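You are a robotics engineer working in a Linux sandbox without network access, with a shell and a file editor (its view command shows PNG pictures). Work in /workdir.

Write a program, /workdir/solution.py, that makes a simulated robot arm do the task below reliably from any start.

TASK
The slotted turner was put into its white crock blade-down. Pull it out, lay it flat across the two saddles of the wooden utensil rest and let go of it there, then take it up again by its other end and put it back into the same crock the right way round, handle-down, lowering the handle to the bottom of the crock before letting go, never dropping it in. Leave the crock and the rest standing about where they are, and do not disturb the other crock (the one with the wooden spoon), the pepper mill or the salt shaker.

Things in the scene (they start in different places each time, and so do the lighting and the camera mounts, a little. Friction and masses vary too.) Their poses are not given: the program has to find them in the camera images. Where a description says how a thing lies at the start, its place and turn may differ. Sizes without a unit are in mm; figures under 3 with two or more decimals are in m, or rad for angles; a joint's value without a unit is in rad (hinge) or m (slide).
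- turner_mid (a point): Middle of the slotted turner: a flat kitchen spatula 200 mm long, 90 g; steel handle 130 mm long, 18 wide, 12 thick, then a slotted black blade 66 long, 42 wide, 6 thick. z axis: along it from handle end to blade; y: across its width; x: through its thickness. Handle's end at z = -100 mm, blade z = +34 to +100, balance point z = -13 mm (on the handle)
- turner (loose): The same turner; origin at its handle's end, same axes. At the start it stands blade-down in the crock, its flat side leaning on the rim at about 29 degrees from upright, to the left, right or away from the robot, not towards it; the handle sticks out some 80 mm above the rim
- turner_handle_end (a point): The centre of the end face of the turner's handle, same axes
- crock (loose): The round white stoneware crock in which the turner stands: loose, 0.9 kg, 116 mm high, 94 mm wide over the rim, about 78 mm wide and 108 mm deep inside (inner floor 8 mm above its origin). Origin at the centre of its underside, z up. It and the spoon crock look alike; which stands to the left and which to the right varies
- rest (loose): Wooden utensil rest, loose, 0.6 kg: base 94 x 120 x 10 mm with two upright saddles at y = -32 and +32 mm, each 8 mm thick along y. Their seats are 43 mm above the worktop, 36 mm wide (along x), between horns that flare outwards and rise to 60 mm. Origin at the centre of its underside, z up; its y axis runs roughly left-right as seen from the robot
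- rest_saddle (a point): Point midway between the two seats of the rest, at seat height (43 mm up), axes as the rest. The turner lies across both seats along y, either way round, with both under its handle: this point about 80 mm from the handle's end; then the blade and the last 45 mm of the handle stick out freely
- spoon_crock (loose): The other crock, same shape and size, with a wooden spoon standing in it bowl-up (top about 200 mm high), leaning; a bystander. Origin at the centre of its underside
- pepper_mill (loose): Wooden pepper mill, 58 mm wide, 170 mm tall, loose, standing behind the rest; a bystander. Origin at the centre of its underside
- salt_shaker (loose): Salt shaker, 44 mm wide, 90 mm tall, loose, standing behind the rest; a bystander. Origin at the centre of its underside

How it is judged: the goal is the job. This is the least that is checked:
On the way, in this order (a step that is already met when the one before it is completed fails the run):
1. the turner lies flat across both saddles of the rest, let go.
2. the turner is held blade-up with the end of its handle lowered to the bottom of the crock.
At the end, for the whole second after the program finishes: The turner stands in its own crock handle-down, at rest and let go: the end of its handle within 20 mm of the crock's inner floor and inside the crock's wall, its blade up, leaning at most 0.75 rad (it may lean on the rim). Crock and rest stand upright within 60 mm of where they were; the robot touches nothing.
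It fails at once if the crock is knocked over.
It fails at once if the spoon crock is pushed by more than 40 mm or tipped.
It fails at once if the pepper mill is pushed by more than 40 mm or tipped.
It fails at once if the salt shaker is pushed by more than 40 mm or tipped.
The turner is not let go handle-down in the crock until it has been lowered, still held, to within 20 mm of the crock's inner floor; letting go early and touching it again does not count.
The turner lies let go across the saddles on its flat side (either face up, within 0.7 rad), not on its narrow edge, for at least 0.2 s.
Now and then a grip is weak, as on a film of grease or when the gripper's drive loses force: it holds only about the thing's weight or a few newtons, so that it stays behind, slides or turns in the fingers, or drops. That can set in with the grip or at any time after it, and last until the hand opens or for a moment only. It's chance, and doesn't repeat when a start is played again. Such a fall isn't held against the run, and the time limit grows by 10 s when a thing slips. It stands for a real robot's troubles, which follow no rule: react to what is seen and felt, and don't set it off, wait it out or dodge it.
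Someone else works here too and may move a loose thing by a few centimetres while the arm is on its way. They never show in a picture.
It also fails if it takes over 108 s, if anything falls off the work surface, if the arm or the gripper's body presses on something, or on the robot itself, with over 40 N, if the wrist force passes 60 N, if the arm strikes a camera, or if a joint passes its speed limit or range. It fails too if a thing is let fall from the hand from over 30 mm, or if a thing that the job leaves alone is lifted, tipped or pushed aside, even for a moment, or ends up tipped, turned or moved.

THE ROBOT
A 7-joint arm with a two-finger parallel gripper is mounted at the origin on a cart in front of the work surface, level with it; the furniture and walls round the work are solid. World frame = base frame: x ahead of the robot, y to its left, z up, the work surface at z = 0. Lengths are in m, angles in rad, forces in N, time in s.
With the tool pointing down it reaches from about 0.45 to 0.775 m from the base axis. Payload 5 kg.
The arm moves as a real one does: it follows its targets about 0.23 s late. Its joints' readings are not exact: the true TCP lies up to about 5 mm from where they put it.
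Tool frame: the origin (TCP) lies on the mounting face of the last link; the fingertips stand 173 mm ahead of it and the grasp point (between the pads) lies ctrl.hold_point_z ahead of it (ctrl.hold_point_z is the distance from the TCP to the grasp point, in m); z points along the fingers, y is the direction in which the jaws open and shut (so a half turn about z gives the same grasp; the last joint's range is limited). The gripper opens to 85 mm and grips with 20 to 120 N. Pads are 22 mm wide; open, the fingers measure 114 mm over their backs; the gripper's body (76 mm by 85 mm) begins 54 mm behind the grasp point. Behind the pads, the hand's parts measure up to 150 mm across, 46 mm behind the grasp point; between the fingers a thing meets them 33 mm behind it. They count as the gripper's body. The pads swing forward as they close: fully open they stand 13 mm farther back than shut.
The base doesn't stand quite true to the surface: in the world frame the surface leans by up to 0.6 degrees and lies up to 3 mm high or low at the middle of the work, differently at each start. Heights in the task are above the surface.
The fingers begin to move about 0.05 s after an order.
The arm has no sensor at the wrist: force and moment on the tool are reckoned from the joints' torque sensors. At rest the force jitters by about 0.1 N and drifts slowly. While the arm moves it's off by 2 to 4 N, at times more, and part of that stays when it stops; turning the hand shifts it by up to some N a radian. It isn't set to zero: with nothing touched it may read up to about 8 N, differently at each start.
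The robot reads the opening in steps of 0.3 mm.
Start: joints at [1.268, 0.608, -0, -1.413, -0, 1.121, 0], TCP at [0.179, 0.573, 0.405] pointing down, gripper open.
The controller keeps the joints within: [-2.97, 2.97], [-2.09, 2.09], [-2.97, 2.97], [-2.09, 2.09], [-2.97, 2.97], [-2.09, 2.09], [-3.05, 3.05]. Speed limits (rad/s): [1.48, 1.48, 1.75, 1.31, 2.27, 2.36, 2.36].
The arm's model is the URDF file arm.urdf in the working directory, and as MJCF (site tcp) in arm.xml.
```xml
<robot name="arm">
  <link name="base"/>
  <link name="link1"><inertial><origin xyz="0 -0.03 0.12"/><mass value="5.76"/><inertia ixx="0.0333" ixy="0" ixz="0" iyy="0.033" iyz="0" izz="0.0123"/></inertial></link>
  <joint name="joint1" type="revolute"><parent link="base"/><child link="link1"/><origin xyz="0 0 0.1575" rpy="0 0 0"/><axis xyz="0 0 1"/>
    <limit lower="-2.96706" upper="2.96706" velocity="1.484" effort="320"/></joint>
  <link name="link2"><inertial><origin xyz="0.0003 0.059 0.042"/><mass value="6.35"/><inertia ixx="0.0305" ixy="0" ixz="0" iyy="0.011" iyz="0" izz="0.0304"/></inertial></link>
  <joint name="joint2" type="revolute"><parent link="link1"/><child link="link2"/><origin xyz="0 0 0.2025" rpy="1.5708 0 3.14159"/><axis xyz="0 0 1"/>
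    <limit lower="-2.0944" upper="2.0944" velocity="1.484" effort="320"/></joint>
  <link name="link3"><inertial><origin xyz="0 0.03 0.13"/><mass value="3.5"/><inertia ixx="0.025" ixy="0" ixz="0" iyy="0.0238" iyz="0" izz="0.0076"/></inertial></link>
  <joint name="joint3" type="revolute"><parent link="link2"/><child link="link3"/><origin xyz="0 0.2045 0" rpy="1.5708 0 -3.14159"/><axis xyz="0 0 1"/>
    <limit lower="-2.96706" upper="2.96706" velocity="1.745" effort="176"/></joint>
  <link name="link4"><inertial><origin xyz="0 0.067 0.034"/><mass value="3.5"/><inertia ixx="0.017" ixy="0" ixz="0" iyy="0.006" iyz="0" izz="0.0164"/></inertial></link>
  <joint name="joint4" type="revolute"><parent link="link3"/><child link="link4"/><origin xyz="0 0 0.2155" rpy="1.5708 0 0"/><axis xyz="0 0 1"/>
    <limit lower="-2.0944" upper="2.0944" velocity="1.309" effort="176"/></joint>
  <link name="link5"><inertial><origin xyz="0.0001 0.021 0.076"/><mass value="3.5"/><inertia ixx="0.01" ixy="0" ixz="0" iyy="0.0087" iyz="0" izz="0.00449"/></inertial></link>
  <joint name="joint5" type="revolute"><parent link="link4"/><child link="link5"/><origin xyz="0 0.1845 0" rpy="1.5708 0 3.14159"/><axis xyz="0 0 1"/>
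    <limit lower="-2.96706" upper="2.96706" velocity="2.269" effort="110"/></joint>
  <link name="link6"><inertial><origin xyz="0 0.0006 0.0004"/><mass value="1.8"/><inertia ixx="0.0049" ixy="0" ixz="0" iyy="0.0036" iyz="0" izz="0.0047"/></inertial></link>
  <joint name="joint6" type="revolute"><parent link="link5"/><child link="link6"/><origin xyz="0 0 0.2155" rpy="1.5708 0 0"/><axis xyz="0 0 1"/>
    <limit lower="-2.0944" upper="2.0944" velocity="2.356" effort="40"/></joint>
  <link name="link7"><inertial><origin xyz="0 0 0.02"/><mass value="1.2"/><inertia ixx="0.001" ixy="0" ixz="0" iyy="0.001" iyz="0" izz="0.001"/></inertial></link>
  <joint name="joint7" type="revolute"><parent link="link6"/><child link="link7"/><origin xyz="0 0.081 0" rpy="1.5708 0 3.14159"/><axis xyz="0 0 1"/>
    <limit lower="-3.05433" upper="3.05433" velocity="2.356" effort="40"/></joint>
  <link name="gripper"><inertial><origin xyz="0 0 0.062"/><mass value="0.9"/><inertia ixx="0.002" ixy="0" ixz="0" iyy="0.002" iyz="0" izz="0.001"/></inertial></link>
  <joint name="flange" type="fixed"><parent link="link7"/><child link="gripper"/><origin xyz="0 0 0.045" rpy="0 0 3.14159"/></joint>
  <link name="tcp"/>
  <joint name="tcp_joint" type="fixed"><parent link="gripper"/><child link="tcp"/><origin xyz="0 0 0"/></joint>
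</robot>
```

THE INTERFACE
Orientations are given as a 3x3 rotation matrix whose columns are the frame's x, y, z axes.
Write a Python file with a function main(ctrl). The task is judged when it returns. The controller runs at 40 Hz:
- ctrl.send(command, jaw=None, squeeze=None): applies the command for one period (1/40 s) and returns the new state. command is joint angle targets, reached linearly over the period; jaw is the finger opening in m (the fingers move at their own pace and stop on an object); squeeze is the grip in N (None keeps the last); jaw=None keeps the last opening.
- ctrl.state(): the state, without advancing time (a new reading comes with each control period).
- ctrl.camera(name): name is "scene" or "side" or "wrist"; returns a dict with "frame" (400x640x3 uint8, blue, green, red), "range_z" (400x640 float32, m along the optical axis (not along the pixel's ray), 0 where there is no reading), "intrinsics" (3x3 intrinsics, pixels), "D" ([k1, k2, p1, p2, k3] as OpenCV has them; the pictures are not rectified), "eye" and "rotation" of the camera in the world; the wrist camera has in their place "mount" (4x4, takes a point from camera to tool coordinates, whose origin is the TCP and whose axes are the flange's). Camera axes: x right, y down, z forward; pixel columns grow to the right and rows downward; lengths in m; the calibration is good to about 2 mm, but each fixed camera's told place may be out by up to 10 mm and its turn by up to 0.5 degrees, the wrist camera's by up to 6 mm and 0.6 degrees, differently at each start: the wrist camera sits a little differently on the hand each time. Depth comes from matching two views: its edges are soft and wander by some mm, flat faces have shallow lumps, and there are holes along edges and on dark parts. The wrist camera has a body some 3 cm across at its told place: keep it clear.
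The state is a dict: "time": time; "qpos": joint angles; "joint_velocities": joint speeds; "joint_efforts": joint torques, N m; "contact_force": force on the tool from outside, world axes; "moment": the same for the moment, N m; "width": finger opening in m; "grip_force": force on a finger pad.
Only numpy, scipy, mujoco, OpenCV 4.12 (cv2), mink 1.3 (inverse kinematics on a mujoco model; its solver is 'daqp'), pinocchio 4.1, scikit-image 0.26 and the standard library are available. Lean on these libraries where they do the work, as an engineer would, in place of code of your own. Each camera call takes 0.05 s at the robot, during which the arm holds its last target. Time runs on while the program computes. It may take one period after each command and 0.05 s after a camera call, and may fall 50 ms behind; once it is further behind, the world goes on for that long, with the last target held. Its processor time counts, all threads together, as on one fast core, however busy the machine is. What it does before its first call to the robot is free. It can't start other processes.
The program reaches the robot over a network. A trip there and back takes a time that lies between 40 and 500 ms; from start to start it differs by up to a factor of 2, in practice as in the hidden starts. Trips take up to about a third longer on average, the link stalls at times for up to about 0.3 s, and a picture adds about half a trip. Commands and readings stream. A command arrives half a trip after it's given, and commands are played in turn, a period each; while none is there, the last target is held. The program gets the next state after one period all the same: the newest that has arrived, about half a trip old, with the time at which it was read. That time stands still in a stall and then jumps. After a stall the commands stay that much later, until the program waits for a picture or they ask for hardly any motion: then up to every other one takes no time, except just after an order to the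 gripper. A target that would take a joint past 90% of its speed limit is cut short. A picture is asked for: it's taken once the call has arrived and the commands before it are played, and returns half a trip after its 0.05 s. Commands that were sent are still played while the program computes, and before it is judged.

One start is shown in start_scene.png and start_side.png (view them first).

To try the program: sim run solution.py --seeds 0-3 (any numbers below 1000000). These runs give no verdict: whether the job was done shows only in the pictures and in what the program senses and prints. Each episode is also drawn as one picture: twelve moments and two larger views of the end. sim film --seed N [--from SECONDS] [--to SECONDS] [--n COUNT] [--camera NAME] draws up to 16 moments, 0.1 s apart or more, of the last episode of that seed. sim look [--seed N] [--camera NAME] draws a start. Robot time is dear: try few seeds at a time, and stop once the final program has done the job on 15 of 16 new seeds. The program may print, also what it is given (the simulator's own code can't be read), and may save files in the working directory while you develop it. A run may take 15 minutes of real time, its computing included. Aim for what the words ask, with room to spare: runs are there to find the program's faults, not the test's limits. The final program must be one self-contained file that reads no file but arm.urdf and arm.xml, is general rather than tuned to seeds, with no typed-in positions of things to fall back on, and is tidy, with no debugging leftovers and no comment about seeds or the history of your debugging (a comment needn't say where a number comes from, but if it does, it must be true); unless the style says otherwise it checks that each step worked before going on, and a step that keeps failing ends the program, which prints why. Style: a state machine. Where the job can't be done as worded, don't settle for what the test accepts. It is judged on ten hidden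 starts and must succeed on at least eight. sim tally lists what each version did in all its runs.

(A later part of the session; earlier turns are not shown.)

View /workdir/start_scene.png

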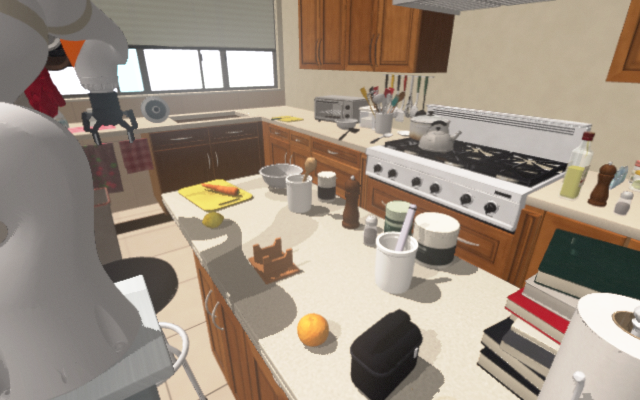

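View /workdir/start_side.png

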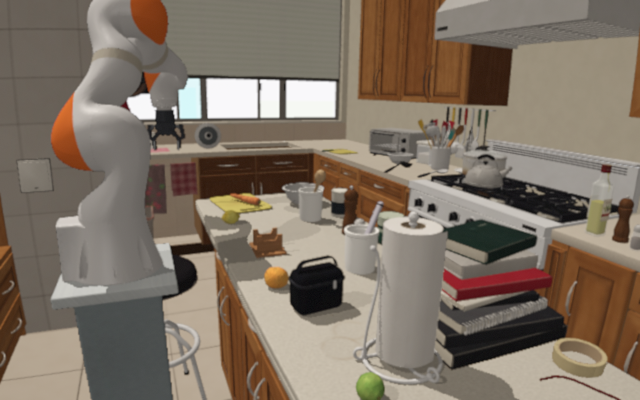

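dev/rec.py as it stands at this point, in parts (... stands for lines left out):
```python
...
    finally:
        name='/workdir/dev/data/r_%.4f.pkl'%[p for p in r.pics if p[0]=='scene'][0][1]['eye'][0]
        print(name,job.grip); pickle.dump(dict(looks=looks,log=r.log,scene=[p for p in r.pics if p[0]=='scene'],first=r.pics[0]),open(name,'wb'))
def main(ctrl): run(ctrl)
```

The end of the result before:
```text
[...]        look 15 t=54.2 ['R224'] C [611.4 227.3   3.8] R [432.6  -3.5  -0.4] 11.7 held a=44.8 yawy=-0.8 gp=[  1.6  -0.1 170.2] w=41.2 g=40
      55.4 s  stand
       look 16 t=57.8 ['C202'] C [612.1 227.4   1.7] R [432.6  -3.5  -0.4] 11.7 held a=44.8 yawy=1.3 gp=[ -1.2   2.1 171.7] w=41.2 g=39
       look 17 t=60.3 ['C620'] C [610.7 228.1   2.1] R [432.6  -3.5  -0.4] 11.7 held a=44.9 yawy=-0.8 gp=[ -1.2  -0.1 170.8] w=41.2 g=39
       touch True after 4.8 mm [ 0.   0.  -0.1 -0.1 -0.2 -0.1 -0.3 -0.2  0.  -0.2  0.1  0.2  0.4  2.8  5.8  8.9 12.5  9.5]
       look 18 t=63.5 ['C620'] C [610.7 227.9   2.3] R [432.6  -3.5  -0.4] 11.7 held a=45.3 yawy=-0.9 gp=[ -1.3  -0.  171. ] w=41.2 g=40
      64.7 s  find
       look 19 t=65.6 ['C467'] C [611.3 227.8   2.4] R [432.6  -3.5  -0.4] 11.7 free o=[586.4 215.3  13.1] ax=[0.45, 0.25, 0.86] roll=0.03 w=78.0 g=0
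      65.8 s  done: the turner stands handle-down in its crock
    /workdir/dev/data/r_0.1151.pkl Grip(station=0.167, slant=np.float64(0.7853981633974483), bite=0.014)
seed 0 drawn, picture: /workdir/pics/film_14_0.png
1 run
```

```bash
cd /workdir; python dev/show.py 0.1151 1 2 3 4 5 6 8 12 13 14 15 16 17 18 19; python - <<'E'
import pickle,numpy as np
d=pickle.load(open('/workdir/dev/data/r_0.1151.pkl','rb'))
for q,j,s in d['log'][::4]:
    if 8.5<s['time']<15 or 31<s['time']<33: print('%.2f %s w%.1f g%.1f'%(s['time'],j,s['width']*1e3,s['grip_force']),s['contact_force'].round(1))
E
```

View /workdir/dev/t.png

View /workdir/pics/film_14_0.png

```text
8.57 0.05399999999999999 w53.9 g0.0 [-0.2  3.1 -3.5]
8.67 0.05399999999999999 w53.9 g0.0 [-1.1  2.7 -4.3]
8.77 0.05399999999999999 w53.9 g0.0 [ 0.4  2.4 -4.9]
8.87 0.05399999999999999 w53.9 g0.0 [-0.2  2.8 -4.5]
8.97 0.05399999999999999 w53.9 g0.0 [-0.9  1.2 -4.6]
9.07 0.05399999999999999 w53.9 g0.0 [-1.4  0.9 -4.6]
9.17 0.0 w53.9 g0.0 [-0.8  2.  -4.4]
9.27 0.0 w53.9 g0.0 [-0.9  2.  -3.4]
9.37 0.0 w53.9 g0.0 [-0.4  2.2 -3.7]
9.47 0.0 w43.4 g0.0 [-0.6  2.  -3.9]
9.56 0.0 w29.5 g0.0 [-0.5  2.  -3.9]
9.67 0.0 w17.3 g34.7 [ 1.3  0.7 -0.6]
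9.77 0.0 w17.3 g34.2 [ 0.7  0.8 -1.4]
9.87 0.0 w17.3 g34.2 [ 0.7  0.8 -1.3]
9.96 0.0 w17.3 g34.2 [ 0.7  0.7 -1.2]
10.07 0.0 w17.3 g34.2 [ 0.7  0.7 -1.2]
10.17 0.0 w17.3 g34.1 [ 0.8  1.1 -2.5]
10.27 0.0 w17.3 g34.0 [-0.3  0.4 -7.4]
10.37 0.0 w17.3 g34.0 [-0.8  1.5 -8.1]
10.47 0.0 w17.3 g34.0 [ 0.4  3.2 -9.1]
10.57 0.0 w17.3 g34.0 [-0.2  2.  -7.4]
10.67 0.0 w17.3 g34.0 [ 0.7  1.6 -6.9]
10.77 0.0 w17.3 g34.0 [-0.4  2.2 -7.2]
11.37 0.0 w17.1 g40.8 [-0.7  2.6 -8.2]
11.47 0.0 w17.1 g40.8 [-0.7  2.7 -8.2]
11.57 0.0 w17.1 g40.8 [-0.6  2.7 -8.2]
11.67 0.0 w17.1 g40.8 [-0.6  2.7 -9.4]
11.76 0.0 w17.1 g40.8 [ -0.7   1.9 -10. ]
11.86 0.0 w17.1 g40.8 [ -0.1   2.5 -11.1]
11.97 0.0 w17.1 g40.8 [-0.1  2.2 -9.5]
12.07 0.0 w17.1 g40.8 [ 0.5  1.8 -7.3]
12.17 0.0 w17.1 g40.8 [-0.4  1.9 -7.7]
12.27 0.0 w17.1 g40.8 [-1.6  3.1 -8.1]
12.37 0.0 w17.1 g40.9 [-1.   3.5 -7.1]
12.47 0.0 w17.1 g40.9 [ 0.1  3.8 -8.2]
12.57 0.0 w17.1 g40.9 [ 0.9  5.1 -7.3]
12.67 0.0 w17.1 g40.9 [ 0.6  5.2 -7.4]
12.77 0.0 w17.1 g40.9 [ 1.5  7.  -5.9]
12.87 0.0 w17.1 g40.9 [ 0.5  4.7 -4.9]
12.97 0.0 w17.1 g40.9 [ 1.2  4.5 -3.8]
13.07 0.0 w17.1 g40.9 [ 1.5  4.8 -3.1]
13.17 0.0 w17.1 g40.9 [-1.1  3.2 -3. ]
13.27 0.0 w17.1 g40.9 [-0.1  1.2 -3.2]
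13.36 0.0 w17.1 g40.9 [-0.2  1.6 -1.5]
13.47 0.0 w17.1 g40.9 [-1.7  1.1 -1.6]
13.57 0.0 w17.1 g40.9 [-1.3  0.4 -1. ]
13.67 0.0 w17.1 g40.9 [-1.   1.5 -0.6]
13.77 0.0 w17.1 g40.9 [-0.3  1.4 -1.3]
13.87 0.0 w17.1 g40.9 [-2.   2.3  0.8]
13.97 0.0 w17.1 g40.9 [-2.9  2.2  0.8]
14.07 0.0 w17.1 g40.9 [-1.8  2.3  0.4]
14.17 0.0 w17.1 g40.9 [-1.6  2.2  0.8]
14.76 0.0 w17.1 g40.9 [-1.7  1.7  0.8]
14.86 0.0 w17.1 g40.9 [-1.8  1.7  0.9]
14.96 0.0 w17.1 g40.9 [-1.7  1.8  0.9]
31.02 0.0 w17.3 g38.0 [-3.4 -6.8 -3.1]
31.12 0.0 w17.3 g38.0 [-3.4 -6.8 -3.1]
31.23 0.0 w17.3 g38.0 [-3.4 -6.8 -3.1]
31.32 0.0 w17.3 g38.0 [-3.4 -6.8 -3.1]
31.43 0.0 w17.3 g37.9 [-3.6 -7.1 -4.3]
31.52 0.0 w17.3 g37.8 [-3.8 -6.6 -7.2]
31.62 0.0 w17.3 g37.8 [-4.6 -7.4 -8.1]
31.73 0.0 w17.3 g37.8 [-4.1 -6.7 -8.3]
31.82 0.0 w17.3 g37.8 [-4.  -6.8 -7. ]
31.92 0.0 w17.3 g37.8 [-2.9 -6.6 -7.4]
32.02 0.0 w17.3 g37.8 [-3.1 -6.2 -7.6]
32.12 0.0 w17.3 g37.8 [-3.4 -6.7 -8. ]
32.67 0.0 w17.3 g37.8 [-3.8 -6.7 -8. ]
32.77 0.0 w17.3 g37.8 [-3.8 -6.6 -7.9]
32.88 0.0 w17.3 g37.8 [-3.9 -6.7 -8.3]
32.97 0.0 w17.3 g37.8 [-4.4 -7.  -9.5]
```

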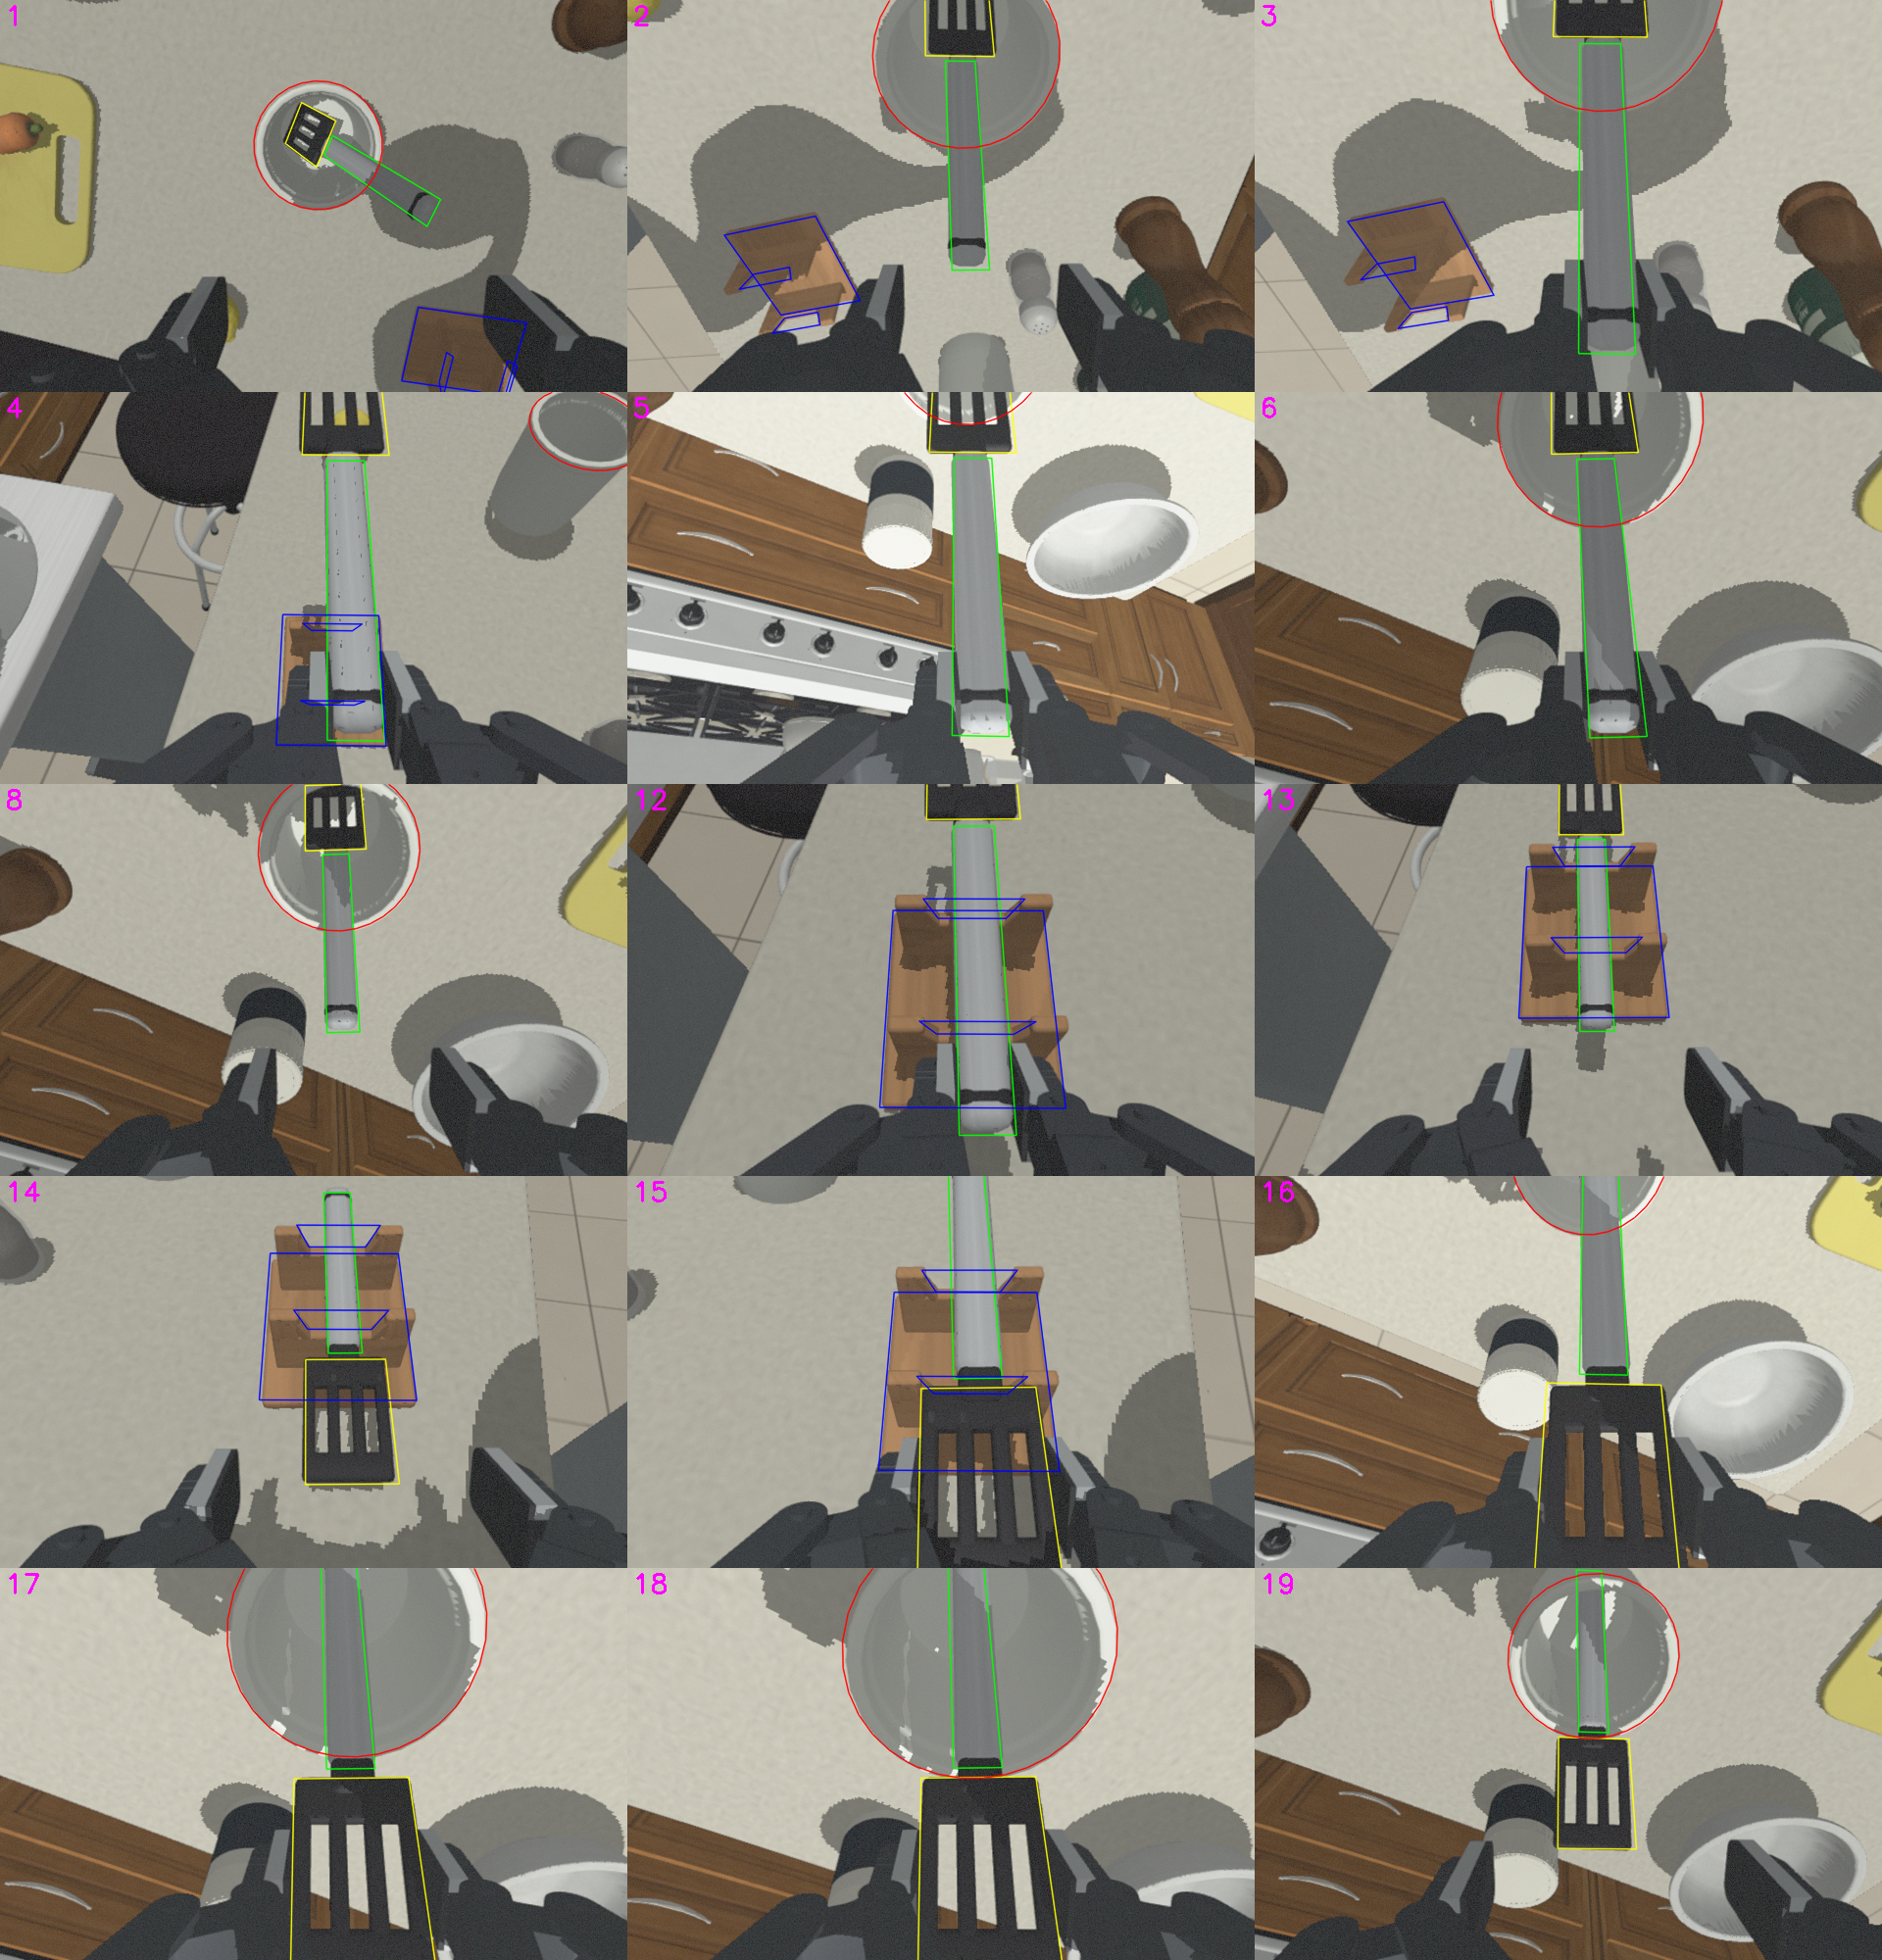

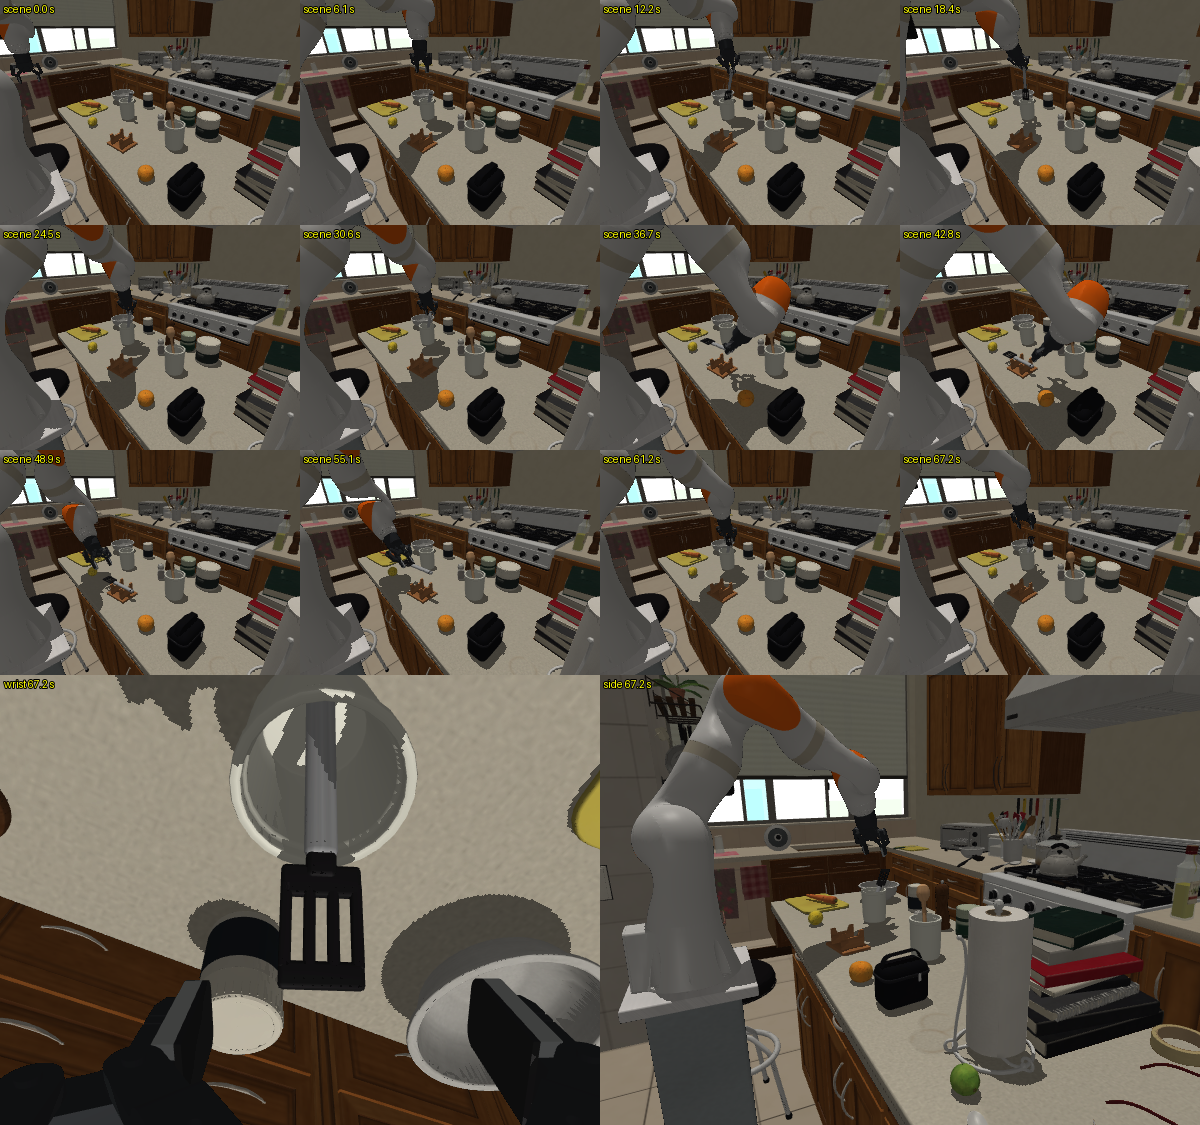

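```bash
cd /workdir; python - <<'E'
s=open('solution.py').read()
def rep(a,b):
    global s
    assert s.count(a)==1,(s.count(a),a); s=s.replace(a,b)
def between(a,b,new):
    global s
    i=s.index(a); j=s.index(b,i); s=s[:i]+new+s[j:]
rep("min_distance_from_limits=0.06","min_distance_from_limits=0.035")
between("        length = np.linalg.norm(np.diff(points","        unloaded = np.array(",'''        times = np.cumsum(np.r_[0, 1e-6 + np.maximum(
            np.linalg.norm(np.diff(points, axis=0), axis=1) / speed,
            2.2 * (np.abs(np.diff(path, axis=0)) / SPEED_LIMITS).max(1))])
        steps = int(max(times[-1], 0.4) / PERIOD)
        shares = (1 - np.cos(np.linspace(0, np.pi, steps + 1))) / 2
        targets = make_interp_spline(times / times[-1], path, k=2)(shares)
''')
rep("def touch_down(self, depth, speed=0.007):","def touch_down(self, depth, speed=0.005):")
# template penalties
between("            kernel = np.where(np.abs(d) < 0.0055","        size = 2 * round",'''            kernel = np.where(np.abs(d) < 0.0055, 1.0, np.where(d < 0.04, -1.0, 0.0))
            kernel[..., 0] = np.where(d[..., 0] < -0.003, -1.0, 0.0)
            kernel[..., :2] *= (0.5, 0.3)
            self.kernels.append(np.ascontiguousarray(kernel.transpose(2, 0, 1), np.float32))

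    def search(self, points, centre, span, count=1, penalty=1.0):
        """Best (score, x, y, yaw) matches within `span` of `centre`; points are x, y, height.

        A cell on the thing's surface scores up to 1, one that is off it costs up to `penalty`."""
''')
between("        scores = np.array([sum(cv2.matchTemplate","        matches = []\n        for _ in range(count)",'''        scores = np.array([sum(cv2.matchTemplate(s, np.maximum(section, -penalty), cv2.TM_CCORR)
                               for s, section in zip(slices, kernel)) for kernel in self.kernels])
''')
rep("shape.search(points, pose[:2, 3], span)[0]","shape.search(points, pose[:2, 3], span, penalty=0.2)[0]")
rep("CROCK_MIN_SCORE, REST_MIN_SCORE = 150, 150\n","MIN_SCORE = 170\n")
rep("self.track(CROCK, CROCK_MIN_SCORE, ","self.track(CROCK, ")
rep("self.track(REST, REST_MIN_SCORE, ","self.track(REST, ")
rep("def track(shape, min_score, pose","def track(shape, pose")
rep("if score < min_score:","if score < MIN_SCORE:")
rep("        self.crock = self.rest = None\n","        self.crock = self.rest = None\n        self.crock_seen = self.rest_seen = False        # in the last wrist picture\n")
rep('''            points = points[turner_distance(to_local(tool @ self.in_hand, view.points[::2])) > 0.008]
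''','''            held = tool @ self.in_hand
            points = points[turner_distance(to_local(held, view.points[::2])) > 0.008]
''')
rep('''            view.keep(~near)
''','''            view.keep(~near)
            grasp_point = to_world(tool, self.arm.grasp_point)
            if turner is not None and turner_distance(to_local(turner, grasp_point)) > 0.022:
                turner = None
''')
rep("gaps.append(distance(to_local(pose, centres)) - 0.003)","gaps.append(distance(to_local(pose, centres)) - 0.002)")
between("class Grip(","def tool_for",'''class Grip(namedtuple("Grip", "station slant bite play", defaults=[0.036])):
    """A way to hold the turner: where along it, at what angle between the fingers and its
    length, how far the fingertips reach past its axis, and how much wider the jaws open."""

    @property
    def on_blade(self):
        return self.station > BLADE_START

    @property
    def width(self):
        return BLADE_WIDTH if self.on_blade else HANDLE_WIDTH

    @property
    def opening(self):
        return self.width + self.play

    @property
    def lead(self):
        """+1 if the blade points away from the hand, -1 if the handle does."""
        return -1 if self.on_blade else 1

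    def in_hand(self):
        """The turner's pose in the tool frame."""
        axis = self.lead * np.array([np.sin(self.slant), 0, np.cos(self.slant)])
        origin = (tip_z(self.width) - self.bite) * UP - self.station * axis
        return frame(origin, axis, np.cross((0, 1, 0), axis))


def worktop_grip(station, slant, play):
    """A shallow grip, in which the pads stop just short of the surface the turner lies on."""
    depth = HANDLE_THICKNESS / 2 - 0.0015 - PAD_HALF_WIDTH * abs(np.cos(slant))
    return Grip(station, slant, depth / np.sin(slant), play)


# In order of preference. The fallen grips are for a turner that has slipped out of the hand.
HANDLE_GRIPS = [Grip(0.017, slant, 0.013) for slant in np.radians([50, 60, 70, 40, 85])]
BLADE_GRIPS = [Grip(0.167, slant, 0.014) for slant in np.radians([45, 55, 65, 75])]
FALLEN_GRIPS = ([Grip(SADDLE_STATION, slant, 0.012) for slant in np.radians([90, 70, 110])]
                + [worktop_grip(station, slant, play) for play, station, slant in product(
                    (0.030, 0.016), (SADDLE_STATION, 0.022, 0.160), np.radians([90, 70]))])
MIN_SLANT = np.radians(33)      # any flatter and the hand cannot lay the turner on the rest


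''')
between("                if state != \"survey\" and self.world.in_hand is None:","        self.say(\"done:",'''                if self.world.in_hand is None:
                    state = "survey" if state == "survey" else "find"
                elif state == "pick":
                    state = self.destination()
''')
rep('''        return "stand" if self.laid and self.grip.on_blade else "lay"
''','''        return self.destination()
''')
between("    def lay(self):","    # ------------------------------------------------------------------------ steps",'''    def lay(self):
        """Lay the turner across the saddles and let go."""
        arm, world = self.arm, self.world
        way = self.plan_lay(self.grip, world.in_hand)
        if way is None:
            raise StepFailed("no room to lay the turner on the rest")
        self.travel(tool_for(self.lying_pose(way, HIGH_OVER_REST), world.in_hand))
        self.check_grip()
        if self.slipped and (self.slant() < MIN_SLANT
                             or self.plan_lay(self.grip, world.in_hand, [way]) is None):
            return self.put_back()
        for _ in range(3):
            arm.move_straight(tool_for(self.lying_pose(way, TEST_LIFT), world.in_hand), 0.2)
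            expected, held = world.rest, world.in_hand
            droop = self.check_grip()
            if droop > 0.6:
                arm.move_straight(shifted(arm.tool, (HIGH_OVER_REST - TEST_LIFT) * UP))
                return self.put_back()
            if droop > 0.1:
                world.in_hand = held        # it leans on the rest and levels as the hand sinks
            if world.rest_seen and np.linalg.norm((world.rest - expected)[:3, 3]) < 0.012:
                break
        else:
            raise StepFailed("the rest is not seen in one place twice running")
        arm.move_straight(tool_for(self.lying_pose(way, 0.004), world.in_hand), 0.04, droop <= 0.1)
        arm.touch_down(0.007)
        self.let_go()
        return "find"

    def stand(self):
        """Lower the turner's free end to the floor of the crock and let go."""
        arm, world = self.arm, self.world
        for rise in (0.0, 0.0, 0.07, 0.07):
            side, hover = self.plan_stand(rise)
            self.travel(hover)
            if self.check_grip() < 0.15 and world.crock_seen:
                break
        else:
            raise StepFailed("the crock is not seen, or the turner keeps swinging")
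        for _ in range(3):
            mouth = self.standing_tool(side, OVER_MOUTH)
            arm.move_straight(mouth, 0.1)
            self.check_grip()
            if np.hypot(*to_local(world.crock, self.free_end())[:2]) < 0.015:
                break
        else:
            raise StepFailed("cannot bring the turner's end over the crock")
        # If the turner is hidden by the fingers, how far it has slid in them has to be felt.
        margin = 0.035 if self.hidden else 0.005
        arm.move_straight(self.standing_tool(side, margin + 0.008), 0.07, guarded=True)
        self.check_grip()
        arm.move_straight(self.standing_tool(side, margin), 0.03, guarded=True)
        felt = arm.touch_down(margin + 0.005, 0.01 if self.hidden else 0.005)
        self.check_grip()
        end, height = world.end_in_crock(arm.tool @ world.in_hand)
        if end is None or not (height < 0.008 or felt and (self.hidden or height < 0.014)):
            arm.move_straight(mouth, 0.08)
            raise StepFailed("the turner's end did not get to the floor of the crock")
        self.lowered = end == "handle"
        self.let_go()
        return "find"

''')
rep("    def look_down_at(self",'''    def destination(self):
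        return "stand" if self.laid and self.grip in BLADE_GRIPS else "lay"

    def put_back(self):
        self.say("the turner hangs too steeply to be laid: into the crock, for a new grip")
        return "stand"

    def look_down_at(self''')
rep("        if best_room < 0:\n","        if best_room < min(0, room([arm.q])):\n")
between("    def check_grip(self):","    def let_go",'''    def check_grip(self):
        """Look at the turner in the hand; the angle by which it has turned since the last look."""
        arm, world = self.arm, self.world
        turner = world.look()
        if arm.state["width"] < BLADE_THICKNESS / 2:
            world.turner, world.in_hand = None, None
            arm.open(self.grip.opening)
            raise StepFailed("the turner fell out of the fingers")
        before = world.in_hand
        if turner is not None:
            world.in_hand = np.linalg.inv(arm.tool) @ turner
        else:
            # It has swung round behind the fingers; failing a sight of it, take it to hang.
            direction = world.turner_from_afar()
            if direction is None and not self.hidden:
                direction = -UP @ arm.tool[:3, :3]
            if direction is not None:
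                slant = np.arctan2(direction[0], direction[2])
                world.in_hand = self.grip._replace(slant=slant).in_hand()
        self.hidden = turner is None
        turn = angle_between(before[:3, 2], world.in_hand[:3, 2])
        slide = abs(to_local(world.in_hand, arm.grasp_point)[2]
                    - to_local(before, arm.grasp_point)[2])
        if turn > 0.1 or slide > 0.008:
            self.slipped = True
            self.say(f"slip: turned {np.degrees(turn):.0f} degrees, slid {1000 * slide:.0f} mm")
        return turn

    def slant(self):
        """The present angle from the fingers to the turner, positive towards the camera."""
        x, _, z = self.grip.lead * self.world.in_hand[:3, 2]
        return np.arctan2(x, z)

''')
rep("        self.laid = False  ","        self.hidden = False         # it is held, but the wrist camera does not see it\n        self.laid = False  ")
rep("world.in_hand, self.slipped = self.grip.in_hand(), False","world.in_hand, self.slipped, self.hidden = self.grip.in_hand(), False, False")
between("        clutter, things = self.world.clearance(path, grip.opening)","    def way_out",'''        clutter, things = np.minimum(self.world.clearance(path, grip.opening),
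                                     self.world.clearance(path[-1:], grip.width))
        return min(clutter - 0.005, 0.04) if things > 0 else -1.0

    def plan_grip(self):
        """The best grip and its tool pose: by the blade once the turner has lain on the rest."""
        world = self.world
        end, _ = world.end_in_crock(world.turner)
        if end:
            groups = [BLADE_GRIPS if end == "handle" else HANDLE_GRIPS]
        else:
            groups = ([BLADE_GRIPS] if self.laid else []) + [HANDLE_GRIPS, FALLEN_GRIPS]
        for grips in groups:
            to_crock = self.laid and grips is BLADE_GRIPS
            best_room, best = 0.0, None
            for grip in grips:
                grasp = tool_for(world.turner, grip.in_hand())
                room = self.room_for(grip, grasp) if grasp[2, 2] < -0.4 else -1.0
                if room > best_room and (to_crock or self.plan_lay(grip, grip.in_hand())):
                    best_room, best = room + 0.005, (grip, grasp)
                if best_room > 0.035:
                    break
            if best:
                return best
        raise StepFailed("no room to grip the turner")

''')
between("    def lying_pose(self","def main(ctrl)",'''    def lying_pose(self, way, height=0.0):
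        """The turner's pose across the saddles, one way round or the other, or this high above."""
        rest = self.world.rest
        axis = way * rest[:3, 1]
        saddle = rest[:3, 3] + (SEAT_HEIGHT + HANDLE_THICKNESS / 2 + height) * UP
        return frame(saddle - SADDLE_STATION * axis, axis, UP)

    def plan_lay(self, grip, in_hand, ways=(1, -1)):
        """Which way round to lay the turner, by room first and then by time; or None."""
        costs = {}
        for way in ways:
            tool = tool_for(self.lying_pose(way), in_hand)
            q = self.arm.reach(nudged(tool, (0, 0, -STANDOFF)))
            if q is not None and (room := self.room_for(grip, tool, q)) > 0:
                costs[way] = self.arm.travel_time(q) - 60 * room
        return min(costs, key=costs.get, default=None)

    def standing_tool(self, side, height):
        """The tool pose that leans the turner towards `side`, its end this far above the floor.

        The end enters at the middle of the mouth and reaches the floor near the far wall.
        A turner that has slipped may be hanging loose, so it enters upright."""
        world = self.world
        inside = np.clip(1 - height / OVER_MOUTH, 0, 1)
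        end = world.crock[:3, 3] - 0.021 * inside * side + (FLOOR_HEIGHT + 0.003 + height) * UP
        up = np.sin(STAND_LEAN) * side + np.cos(STAND_LEAN) * UP
        turner = frame(end, up, side) if self.grip.on_blade else frame(end + LENGTH * up, -up, side)
        tool = tool_for(turner, world.in_hand)
        if self.slipped:
            upright = Rotation.from_rotvec((1 - inside) * STAND_LEAN * np.cross(side, UP))
            tool[:3, 3] = end + upright.apply(tool[:3, 3] - end)
            tool[:3, :3] = upright.as_matrix() @ tool[:3, :3]
        return tool

    def plan_stand(self, rise):
        """The side to lean the turner to, and a tool pose near the mouth that has it in view."""
        arm, world = self.arm, self.world
        mouth = world.crock[:3, 3] + RIM_HEIGHT * UP

        def off_centre(tool):
            _, y, z = to_local(tool @ world.mount, mouth)
            return max(0.0, abs(np.arctan2(y, z) + 0.22) - 0.1)

        options = []
        for azimuth in np.arange(0, 2 * np.pi, np.pi / 6):
            side = heading(azimuth)
            over = self.standing_tool(side, OVER_MOUTH + 0.015 + rise)
            hover = min((shifted(over, step * side)
                         for step in sorted(np.arange(-0.12, 0.121, 0.015), key=abs)),
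                        key=off_centre)
            if (q := arm.reach(hover)) is not None:
                options.append((arm.travel_time(q), side, hover, q))
        best_room, best = 0.0, None
        for _, side, hover, q in sorted(options, key=lambda option: option[0]):
            final = self.standing_tool(side, 0)
            room = min(self.room_for(self.grip, final, q), self.room_for(self.grip, final))
            if room > best_room:
                best_room, best = room + 0.005, (side, hover)
            if best_room > 0.04:
                break
        if best is None:
            raise StepFailed("no room to stand the turner in the crock")
        return best


''')
rep("CARRY_HEIGHT = 0.29             # of the grasp point: a dangling turner clears the rest\n",
"CARRY_HEIGHT = 0.29             # of the grasp point\nHIGH_OVER_REST = 0.21           # from here even a dangling turner clears the rest\nOVER_MOUTH = RIM_HEIGHT - FLOOR_HEIGHT + 0.015\n")
open('solution.py','w').write(s)
E
cat >> dev/rec.py <<'E'
E
python - <<'E'
s=open('/workdir/dev/rec.py').read()
s=s.replace("def main(ctrl): run(ctrl)\n","def main(ctrl): run(ctrl)\n")
open('/workdir/dev/rec.py','w').write(s)
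open('/workdir/dev/rec_afar.py','w').write('''import sys; sys.path.insert(0,'/workdir/dev')
import rec, numpy as np
def setup(job,r):
    oc=job.check_grip; n=[0]
    def cg():
        t=oc(); n[0]+=1
        if n[0] in (2,5,6):
            d=job.world.turner_from_afar(); print('   afar',None if d is None else round(np.degrees(np.arctan2(d[0],d[2])),1),'wrist %.1f'%np.degrees(job.slant()))
        return t
    job.check_grip=cg
def main(ctrl): rec.run(ctrl,setup)
''')
E
sim run dev/rec_afar.py --seeds 1-3
```

```text
seed 1: ran (49.79 s, 2.76 s of it while the program computed)
  peaks (forces smoothed over 0.04 s; joint_speed as a share of its limit): {'wrist_N': 17.87, 'joint_speed': 0.71}
  printed:
       0.0 s  survey
       look 0 t=4.0 [] C None R [506.9  -4.2   0. ] -16.0 None w=85.1 g=0
       4.2 s  survey failed: the rest is not where the scene camera suggested
       4.2 s  survey
       look 1 t=5.8 ['R330'] C None R [503.4   3.7  -0.3] -15.6 None w=85.1 g=0
       look 2 t=8.0 ['C413', 'R94'] C [ 608.2 -288.6   -1.3] R [503.4   3.7  -0.3] -15.6 free o=[ 611.6 -217.4  184.4] ax=[-0.04, -0.48, -0.88] roll=-0.00 w=85.1 g=0
       8.2 s  pick
       look 3 t=10.2 ['C513', 'R154'] C [ 608.9 -291.7   -1.2] R [503.4   3.7  -0.3] -15.6 free o=[ 612.  -217.7  183.8] ax=[-0.02, -0.49, -0.87] roll=-0.01 w=53.9 g=0
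       look 4 t=14.0 ['C379', 'R237'] C [ 608.7 -291.5   -1.2] R [505.4   1.4  -0.2] -15.4 held a=50.0 yawy=0.9 gp=[-4.  -2.1 14.1] w=17.3 g=38
      14.6 s  lay
       look 5 t=17.0 ['C587'] C [ 606.8 -281.6   -6.3] R [505.4   1.4  -0.2] -15.4 held a=50.0 yawy=0.8 gp=[-4.  -1.8 14.3] w=17.3 g=38
       afar 47.9 wrist 50.0
       look 6 t=19.2 ['R246'] C [ 606.8 -281.6   -6.3] R [501.8   2.5  -2.5] -15.4 held a=50.0 yawy=0.8 gp=[-3.9 -1.8 14.7] w=17.3 g=38
       touch True after 3.8 mm [ 0.   0.1 -0.4 -0.2 -0.2 -0.2 -0.2 -0.  -0.1  0.1  0.   0.   0.1  0.6  6.1 11.7 17.6 14.9  8.1]
      23.6 s  find
       look 7 t=24.6 ['R264'] C [ 606.8 -281.6   -6.3] R [502.3   2.9  -2.6] -15.2 free o=[519.2  82.4  46.3] ax=[-0.23, -0.97, -0.0] roll=0.04 w=53.9 g=0
      24.7 s  pick
       look 8 t=30.3 ['R242'] C [ 606.8 -281.6   -6.3] R [503.1   1.2  -0.3] -15.4 free o=[520.5  78.2  48.2] ax=[-0.24, -0.97, 0.0] roll=-0.00 w=78.0 g=0
       look 9 t=34.0 ['R240'] C [ 606.8 -281.6   -6.3] R [503.    1.2  -0.3] -15.6 held a=44.8 yawy=-0.6 gp=[  2.1   0.1 170.8] w=41.2 g=40
      35.1 s  stand
       look 10 t=37.0 ['C434'] C [ 604.7 -290.3   -0.9] R [503.    1.2  -0.3] -15.6 held a=45.0 yawy=-0.6 gp=[ -2.1  -0.2 170.2] w=41.2 g=40
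       afar 45.6 wrist 45.0
       look 11 t=39.1 ['C229'] C [ 604.8 -290.4   -1.3] R [503.    1.2  -0.3] -15.6 held a=45.0 yawy=-0.3 gp=[ -2.1   0.1 171.4] w=41.2 g=40
       afar 44.8 wrist 45.0
       look 12 t=42.0 ['C616'] C [ 603.8 -290.2   -1.4] R [503.    1.2  -0.3] -15.6 held a=44.9 yawy=-1.0 gp=[ -2.1  -0.2 171.3] w=41.2 g=40
       touch True after 7.4 mm [ 0.   0.4  0.5  0.6  0.5  0.5  0.6  0.1 -0.1  0.3  0.5  0.9  1.   1.   0.3  0.6  0.5 -0.1 -0.3 -0.5  1.5  3.9  6.1  9.2 10.2  5.7]
       look 13 t=45.9 ['C647'] C [ 603.8 -290.4   -1.3] R [503.    1.2  -0.3] -15.6 held a=45.4 yawy=-0.8 gp=[ -2.1  -0.  170.5] w=41.2 g=40
      47.1 s  find
       look 14 t=48.1 ['C599'] C [ 603.7 -289.9   -1. ] R [503.    1.2  -0.3] -15.6 free o=[ 584.4 -271.1   11.2] ax=[0.41, -0.31, 0.86] roll=-0.01 w=78.0 g=0
      48.3 s  done: the turner stands handle-down in its crock
    /workdir/dev/data/r_0.1369.pkl Grip(station=0.167, slant=np.float64(0.7853981633974483), bite=0.014, play=0.036)
seed 2: ran (49.49 s, 2.52 s of it while the program computed)
  peaks (forces smoothed over 0.04 s; joint_speed as a share of its limit): {'wrist_N': 15.48, 'joint_speed': 0.71}
  printed:
       0.0 s  survey
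       look 0 t=3.7 ['R317'] C None R [503.7  12.3  -2.4] 24.4 None w=85.1 g=0
       look 1 t=5.6 ['C439'] C [617.6 269.2  -0.4] R [503.7  12.3  -2.4] 24.4 free o=[631.4 197.  184.2] ax=[-0.11, 0.48, -0.87] roll=0.00 w=85.1 g=0
       5.7 s  pick
       look 2 t=7.8 ['C524', 'R405'] C [614.3 270.6  -0.9] R [503.   13.1  -4.5] 25.4 free o=[630.3 196.6 182.8] ax=[-0.09, 0.49, -0.86] roll=0.02 w=53.9 g=0
       look 3 t=11.5 ['C371', 'R416'] C [614.4 270.5  -0.3] R [503.1  13.   -4. ] 24.7 held a=50.0 yawy=0.4 gp=[-4.6 -0.2 14.7] w=17.3 g=35
      12.2 s  lay
       look 4 t=16.3 [] C [614.4 270.5  -0.3] R [503.1  13.   -4. ] 24.7 held a=50.0 yawy=-1.3 gp=[ 4.7 -0.9 15.1] w=17.3 g=35
       afar 46.0 wrist 50.0
       look 5 t=18.5 ['R258'] C [614.4 270.5  -0.3] R [498.9  11.1  -3.7] 24.3 held a=49.9 yawy=0.4 gp=[ 4.5  0.  14.6] w=17.3 g=35
       touch True after 3.8 mm [ 0.  -0.4 -0.4 -0.4 -0.4 -0.3 -0.5 -0.5 -0.5 -0.4 -0.3 -0.5 -0.2  1.7  7.9 14.2 16.2  8.1]
      22.8 s  find
       look 6 t=23.7 ['R277'] C [614.4 270.5  -0.3] R [498.4  11.3  -3.6] 24.3 free o=[464.4  84.5  46.1] ax=[0.43, -0.9, -0.01] roll=0.01 w=53.9 g=0
      23.9 s  pick
       look 7 t=29.4 ['R222'] C [614.4 270.5  -0.3] R [502.2  12.1  -2. ] 24.2 free o=[467.   83.7  47.7] ax=[0.43, -0.9, -0.01] roll=-0.01 w=78.0 g=0
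       look 8 t=32.9 ['R248'] C [614.4 270.5  -0.3] R [501.8  11.8  -1.8] 24.5 held a=74.7 yawy=-0.6 gp=[ -3.2  -1.1 169.1] w=40.9 g=39
      34.0 s  stand
       look 9 t=36.5 ['C178', 'R384'] C [611.1 275.7  -2.1] R [502.   12.8  -4.1] 25.2 held a=74.8 yawy=-0.9 gp=[ -2.9  -0.2 168.9] w=40.9 g=39
       afar None wrist 74.8
       look 10 t=38.9 ['R202'] C [611.1 275.7  -2.1] R [501.2  11.8  -3.7] 24.8 held a=74.8 yawy=-2.3 gp=[ -2.7  -1.2 169.9] w=40.9 g=39
       afar None wrist 74.8
       look 11 t=41.7 ['C398', 'R257'] C [612.8 268.8  -1.7] R [501.3  11.7  -4. ] 24.7 held a=74.9 yawy=2.1 gp=[ -2.8   1.8 168.8] w=40.9 g=39
       touch True after 6.8 mm [ 0.   0.  -0.  -0.  -0.1 -0.1 -0.1  0.3  0.3  0.5  0.9  0.3  0.1 -0.2 -0.4 -0.3 -0.2 -0.1  0.6  2.2  3.9  5.5  7.   3.6  1.5]
       look 12 t=45.6 ['C412', 'R237'] C [612.6 268.4  -1.4] R [501.6  11.5  -3.7] 24.8 held a=75.6 yawy=-1.7 gp=[ -2.8  -2.4 169.7] w=40.9 g=39
      46.8 s  find
       look 13 t=47.7 ['C446', 'R352'] C [612.9 269.2  -1.8] R [501.1  12.   -3.9] 24.6 free o=[598.6 291.8   8.1] ax=[0.28, -0.41, 0.87] roll=-0.12 w=78.0 g=0
      48.0 s  done: the turner stands handle-down in its crock
    /workdir/dev/data/r_0.1082.pkl Grip(station=0.167, slant=np.float64(1.3089969389957472), bite=0.014, play=0.036)
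seed 3: ran (53.76 s, 2.23 s of it while the program computed)
  peaks (forces smoothed over 0.04 s; joint_speed as a share of its limit): {'wrist_N': 17.58, 'joint_speed': 0.71}
  printed:
       0.0 s  survey
       look 0 t=3.9 ['R319'] C None R [442.1  51.2  -6.5] -1.2 None w=85.1 g=0
       look 1 t=5.9 ['C473'] C [ 618.4 -214.3   -5.9] R [442.1  51.2  -6.5] -1.2 free o=[ 681.4 -185.3  181.5] ax=[-0.43, -0.2, -0.88] roll=-0.04 w=85.1 g=0
       6.1 s  pick
       look 2 t=9.1 ['C510'] C [ 616.  -218.4   -5.3] R [442.1  51.2  -6.5] -1.2 free o=[ 683.1 -191.2  181.2] ax=[-0.45, -0.17, -0.88] roll=0.01 w=53.9 g=0
       look 3 t=12.8 ['C310'] C [ 615.5 -218.3   -5.3] R [442.1  51.2  -6.5] -1.2 held a=50.0 yawy=0.0 gp=[-3.5 -1.8 14.3] w=17.3 g=38
      13.4 s  lay
       look 4 t=18.7 ['R63'] C [ 615.5 -218.3   -5.3] R [442.1  51.2  -6.5] -1.2 held a=50.0 yawy=0.8 gp=[ 3.7  0.7 14.6] w=17.3 g=38
       afar None wrist 50.0
       look 5 t=21.1 ['R207'] C [ 615.5 -218.3   -5.3] R [441.   47.5  -5.8] 0.4 held a=50.0 yawy=0.4 gp=[-3.7 -0.4 13.5] w=17.3 g=38
       touch True after 4.1 mm [ 0.  -0.   0.2  0.1  0.2  0.2  0.1  0.1  0.1 -0.3 -0.6 -0.5 -0.3  0.9  2.3 10.2 15.3 18.1 13.5]
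      25.6 s  find
       look 6 t=26.6 ['R208'] C [ 615.5 -218.3   -5.3] R [441.2  47.4  -5.6] 0.7 free o=[440.8 -35.6  43.3] ax=[-0.02, 1.0, 0.0] roll=0.01 w=53.9 g=0
      26.7 s  pick
       look 7 t=32.3 ['R241'] C [ 615.5 -218.3   -5.3] R [440.5  48.2  -7.4] 0.5 free o=[441.4 -31.6  41.1] ax=[-0.01, 1.0, 0.01] roll=0.00 w=78.0 g=0
       look 8 t=36.0 ['R270'] C [ 615.5 -218.3   -5.3] R [440.4  48.1  -6.9] 0.5 held a=64.8 yawy=1.7 gp=[  2.3  -1.7 170.4] w=40.9 g=39
      37.1 s  stand
       look 9 t=39.4 ['C323'] C [ 614.2 -219.4   -4.4] R [440.4  48.1  -6.9] 0.5 held a=64.9 yawy=1.9 gp=[ -2.1   2.1 170.7] w=40.9 g=39
       afar 63.9 wrist 64.9
       look 10 t=42.1 ['C0'] C [ 614.2 -219.4   -4.4] R [440.4  48.1  -6.9] 0.5 held a=64.9 yawy=-0.9 gp=[ -2.1  -0.1 171. ] w=40.9 g=39
       afar 65.0 wrist 64.9
       look 11 t=45.0 ['C349'] C [ 613.5 -217.8   -5.2] R [440.4  48.1  -6.9] 0.5 held a=64.9 yawy=1.9 gp=[ -2.1   2.2 170.8] w=40.9 g=39
       touch True after 8.2 mm [ 0.   0.1  0.   0.  -0.   0.2  0.1 -0.6 -0.5 -0.3 -0.9 -1.2 -1.4 -0.3  0.3  0.5  0.4  0.6  0.5  0.2 -0.1  0.6  2.7  4.6  6.   8.   5.7  2.9]
       look 12 t=49.7 ['C397'] C [ 614.8 -218.1   -5.3] R [440.4  48.1  -6.9] 0.5 held a=65.5 yawy=1.7 gp=[ -2.1   2.1 170.8] w=40.9 g=39
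      50.9 s  find
       look 13 t=52.0 ['C449'] C [ 614.3 -218.5   -5.6] R [440.4  48.1  -6.9] 0.5 free o=[ 591.3 -208.6    5. ] ax=[0.43, -0.21, 0.88] roll=0.11 w=78.0 g=0
      52.4 s  done: the turner stands handle-down in its crock
    /workdir/dev/data/r_0.1150.pkl Grip(station=0.167, slant=np.float64(1.1344640137963142), bite=0.014, play=0.036)
seed 1 drawn, picture: /workdir/pics/film_17_1.png
seed 2 drawn, picture: /workdir/pics/film_17_2.png
seed 3 drawn, picture: /workdir/pics/film_17_3.png
3 run
```

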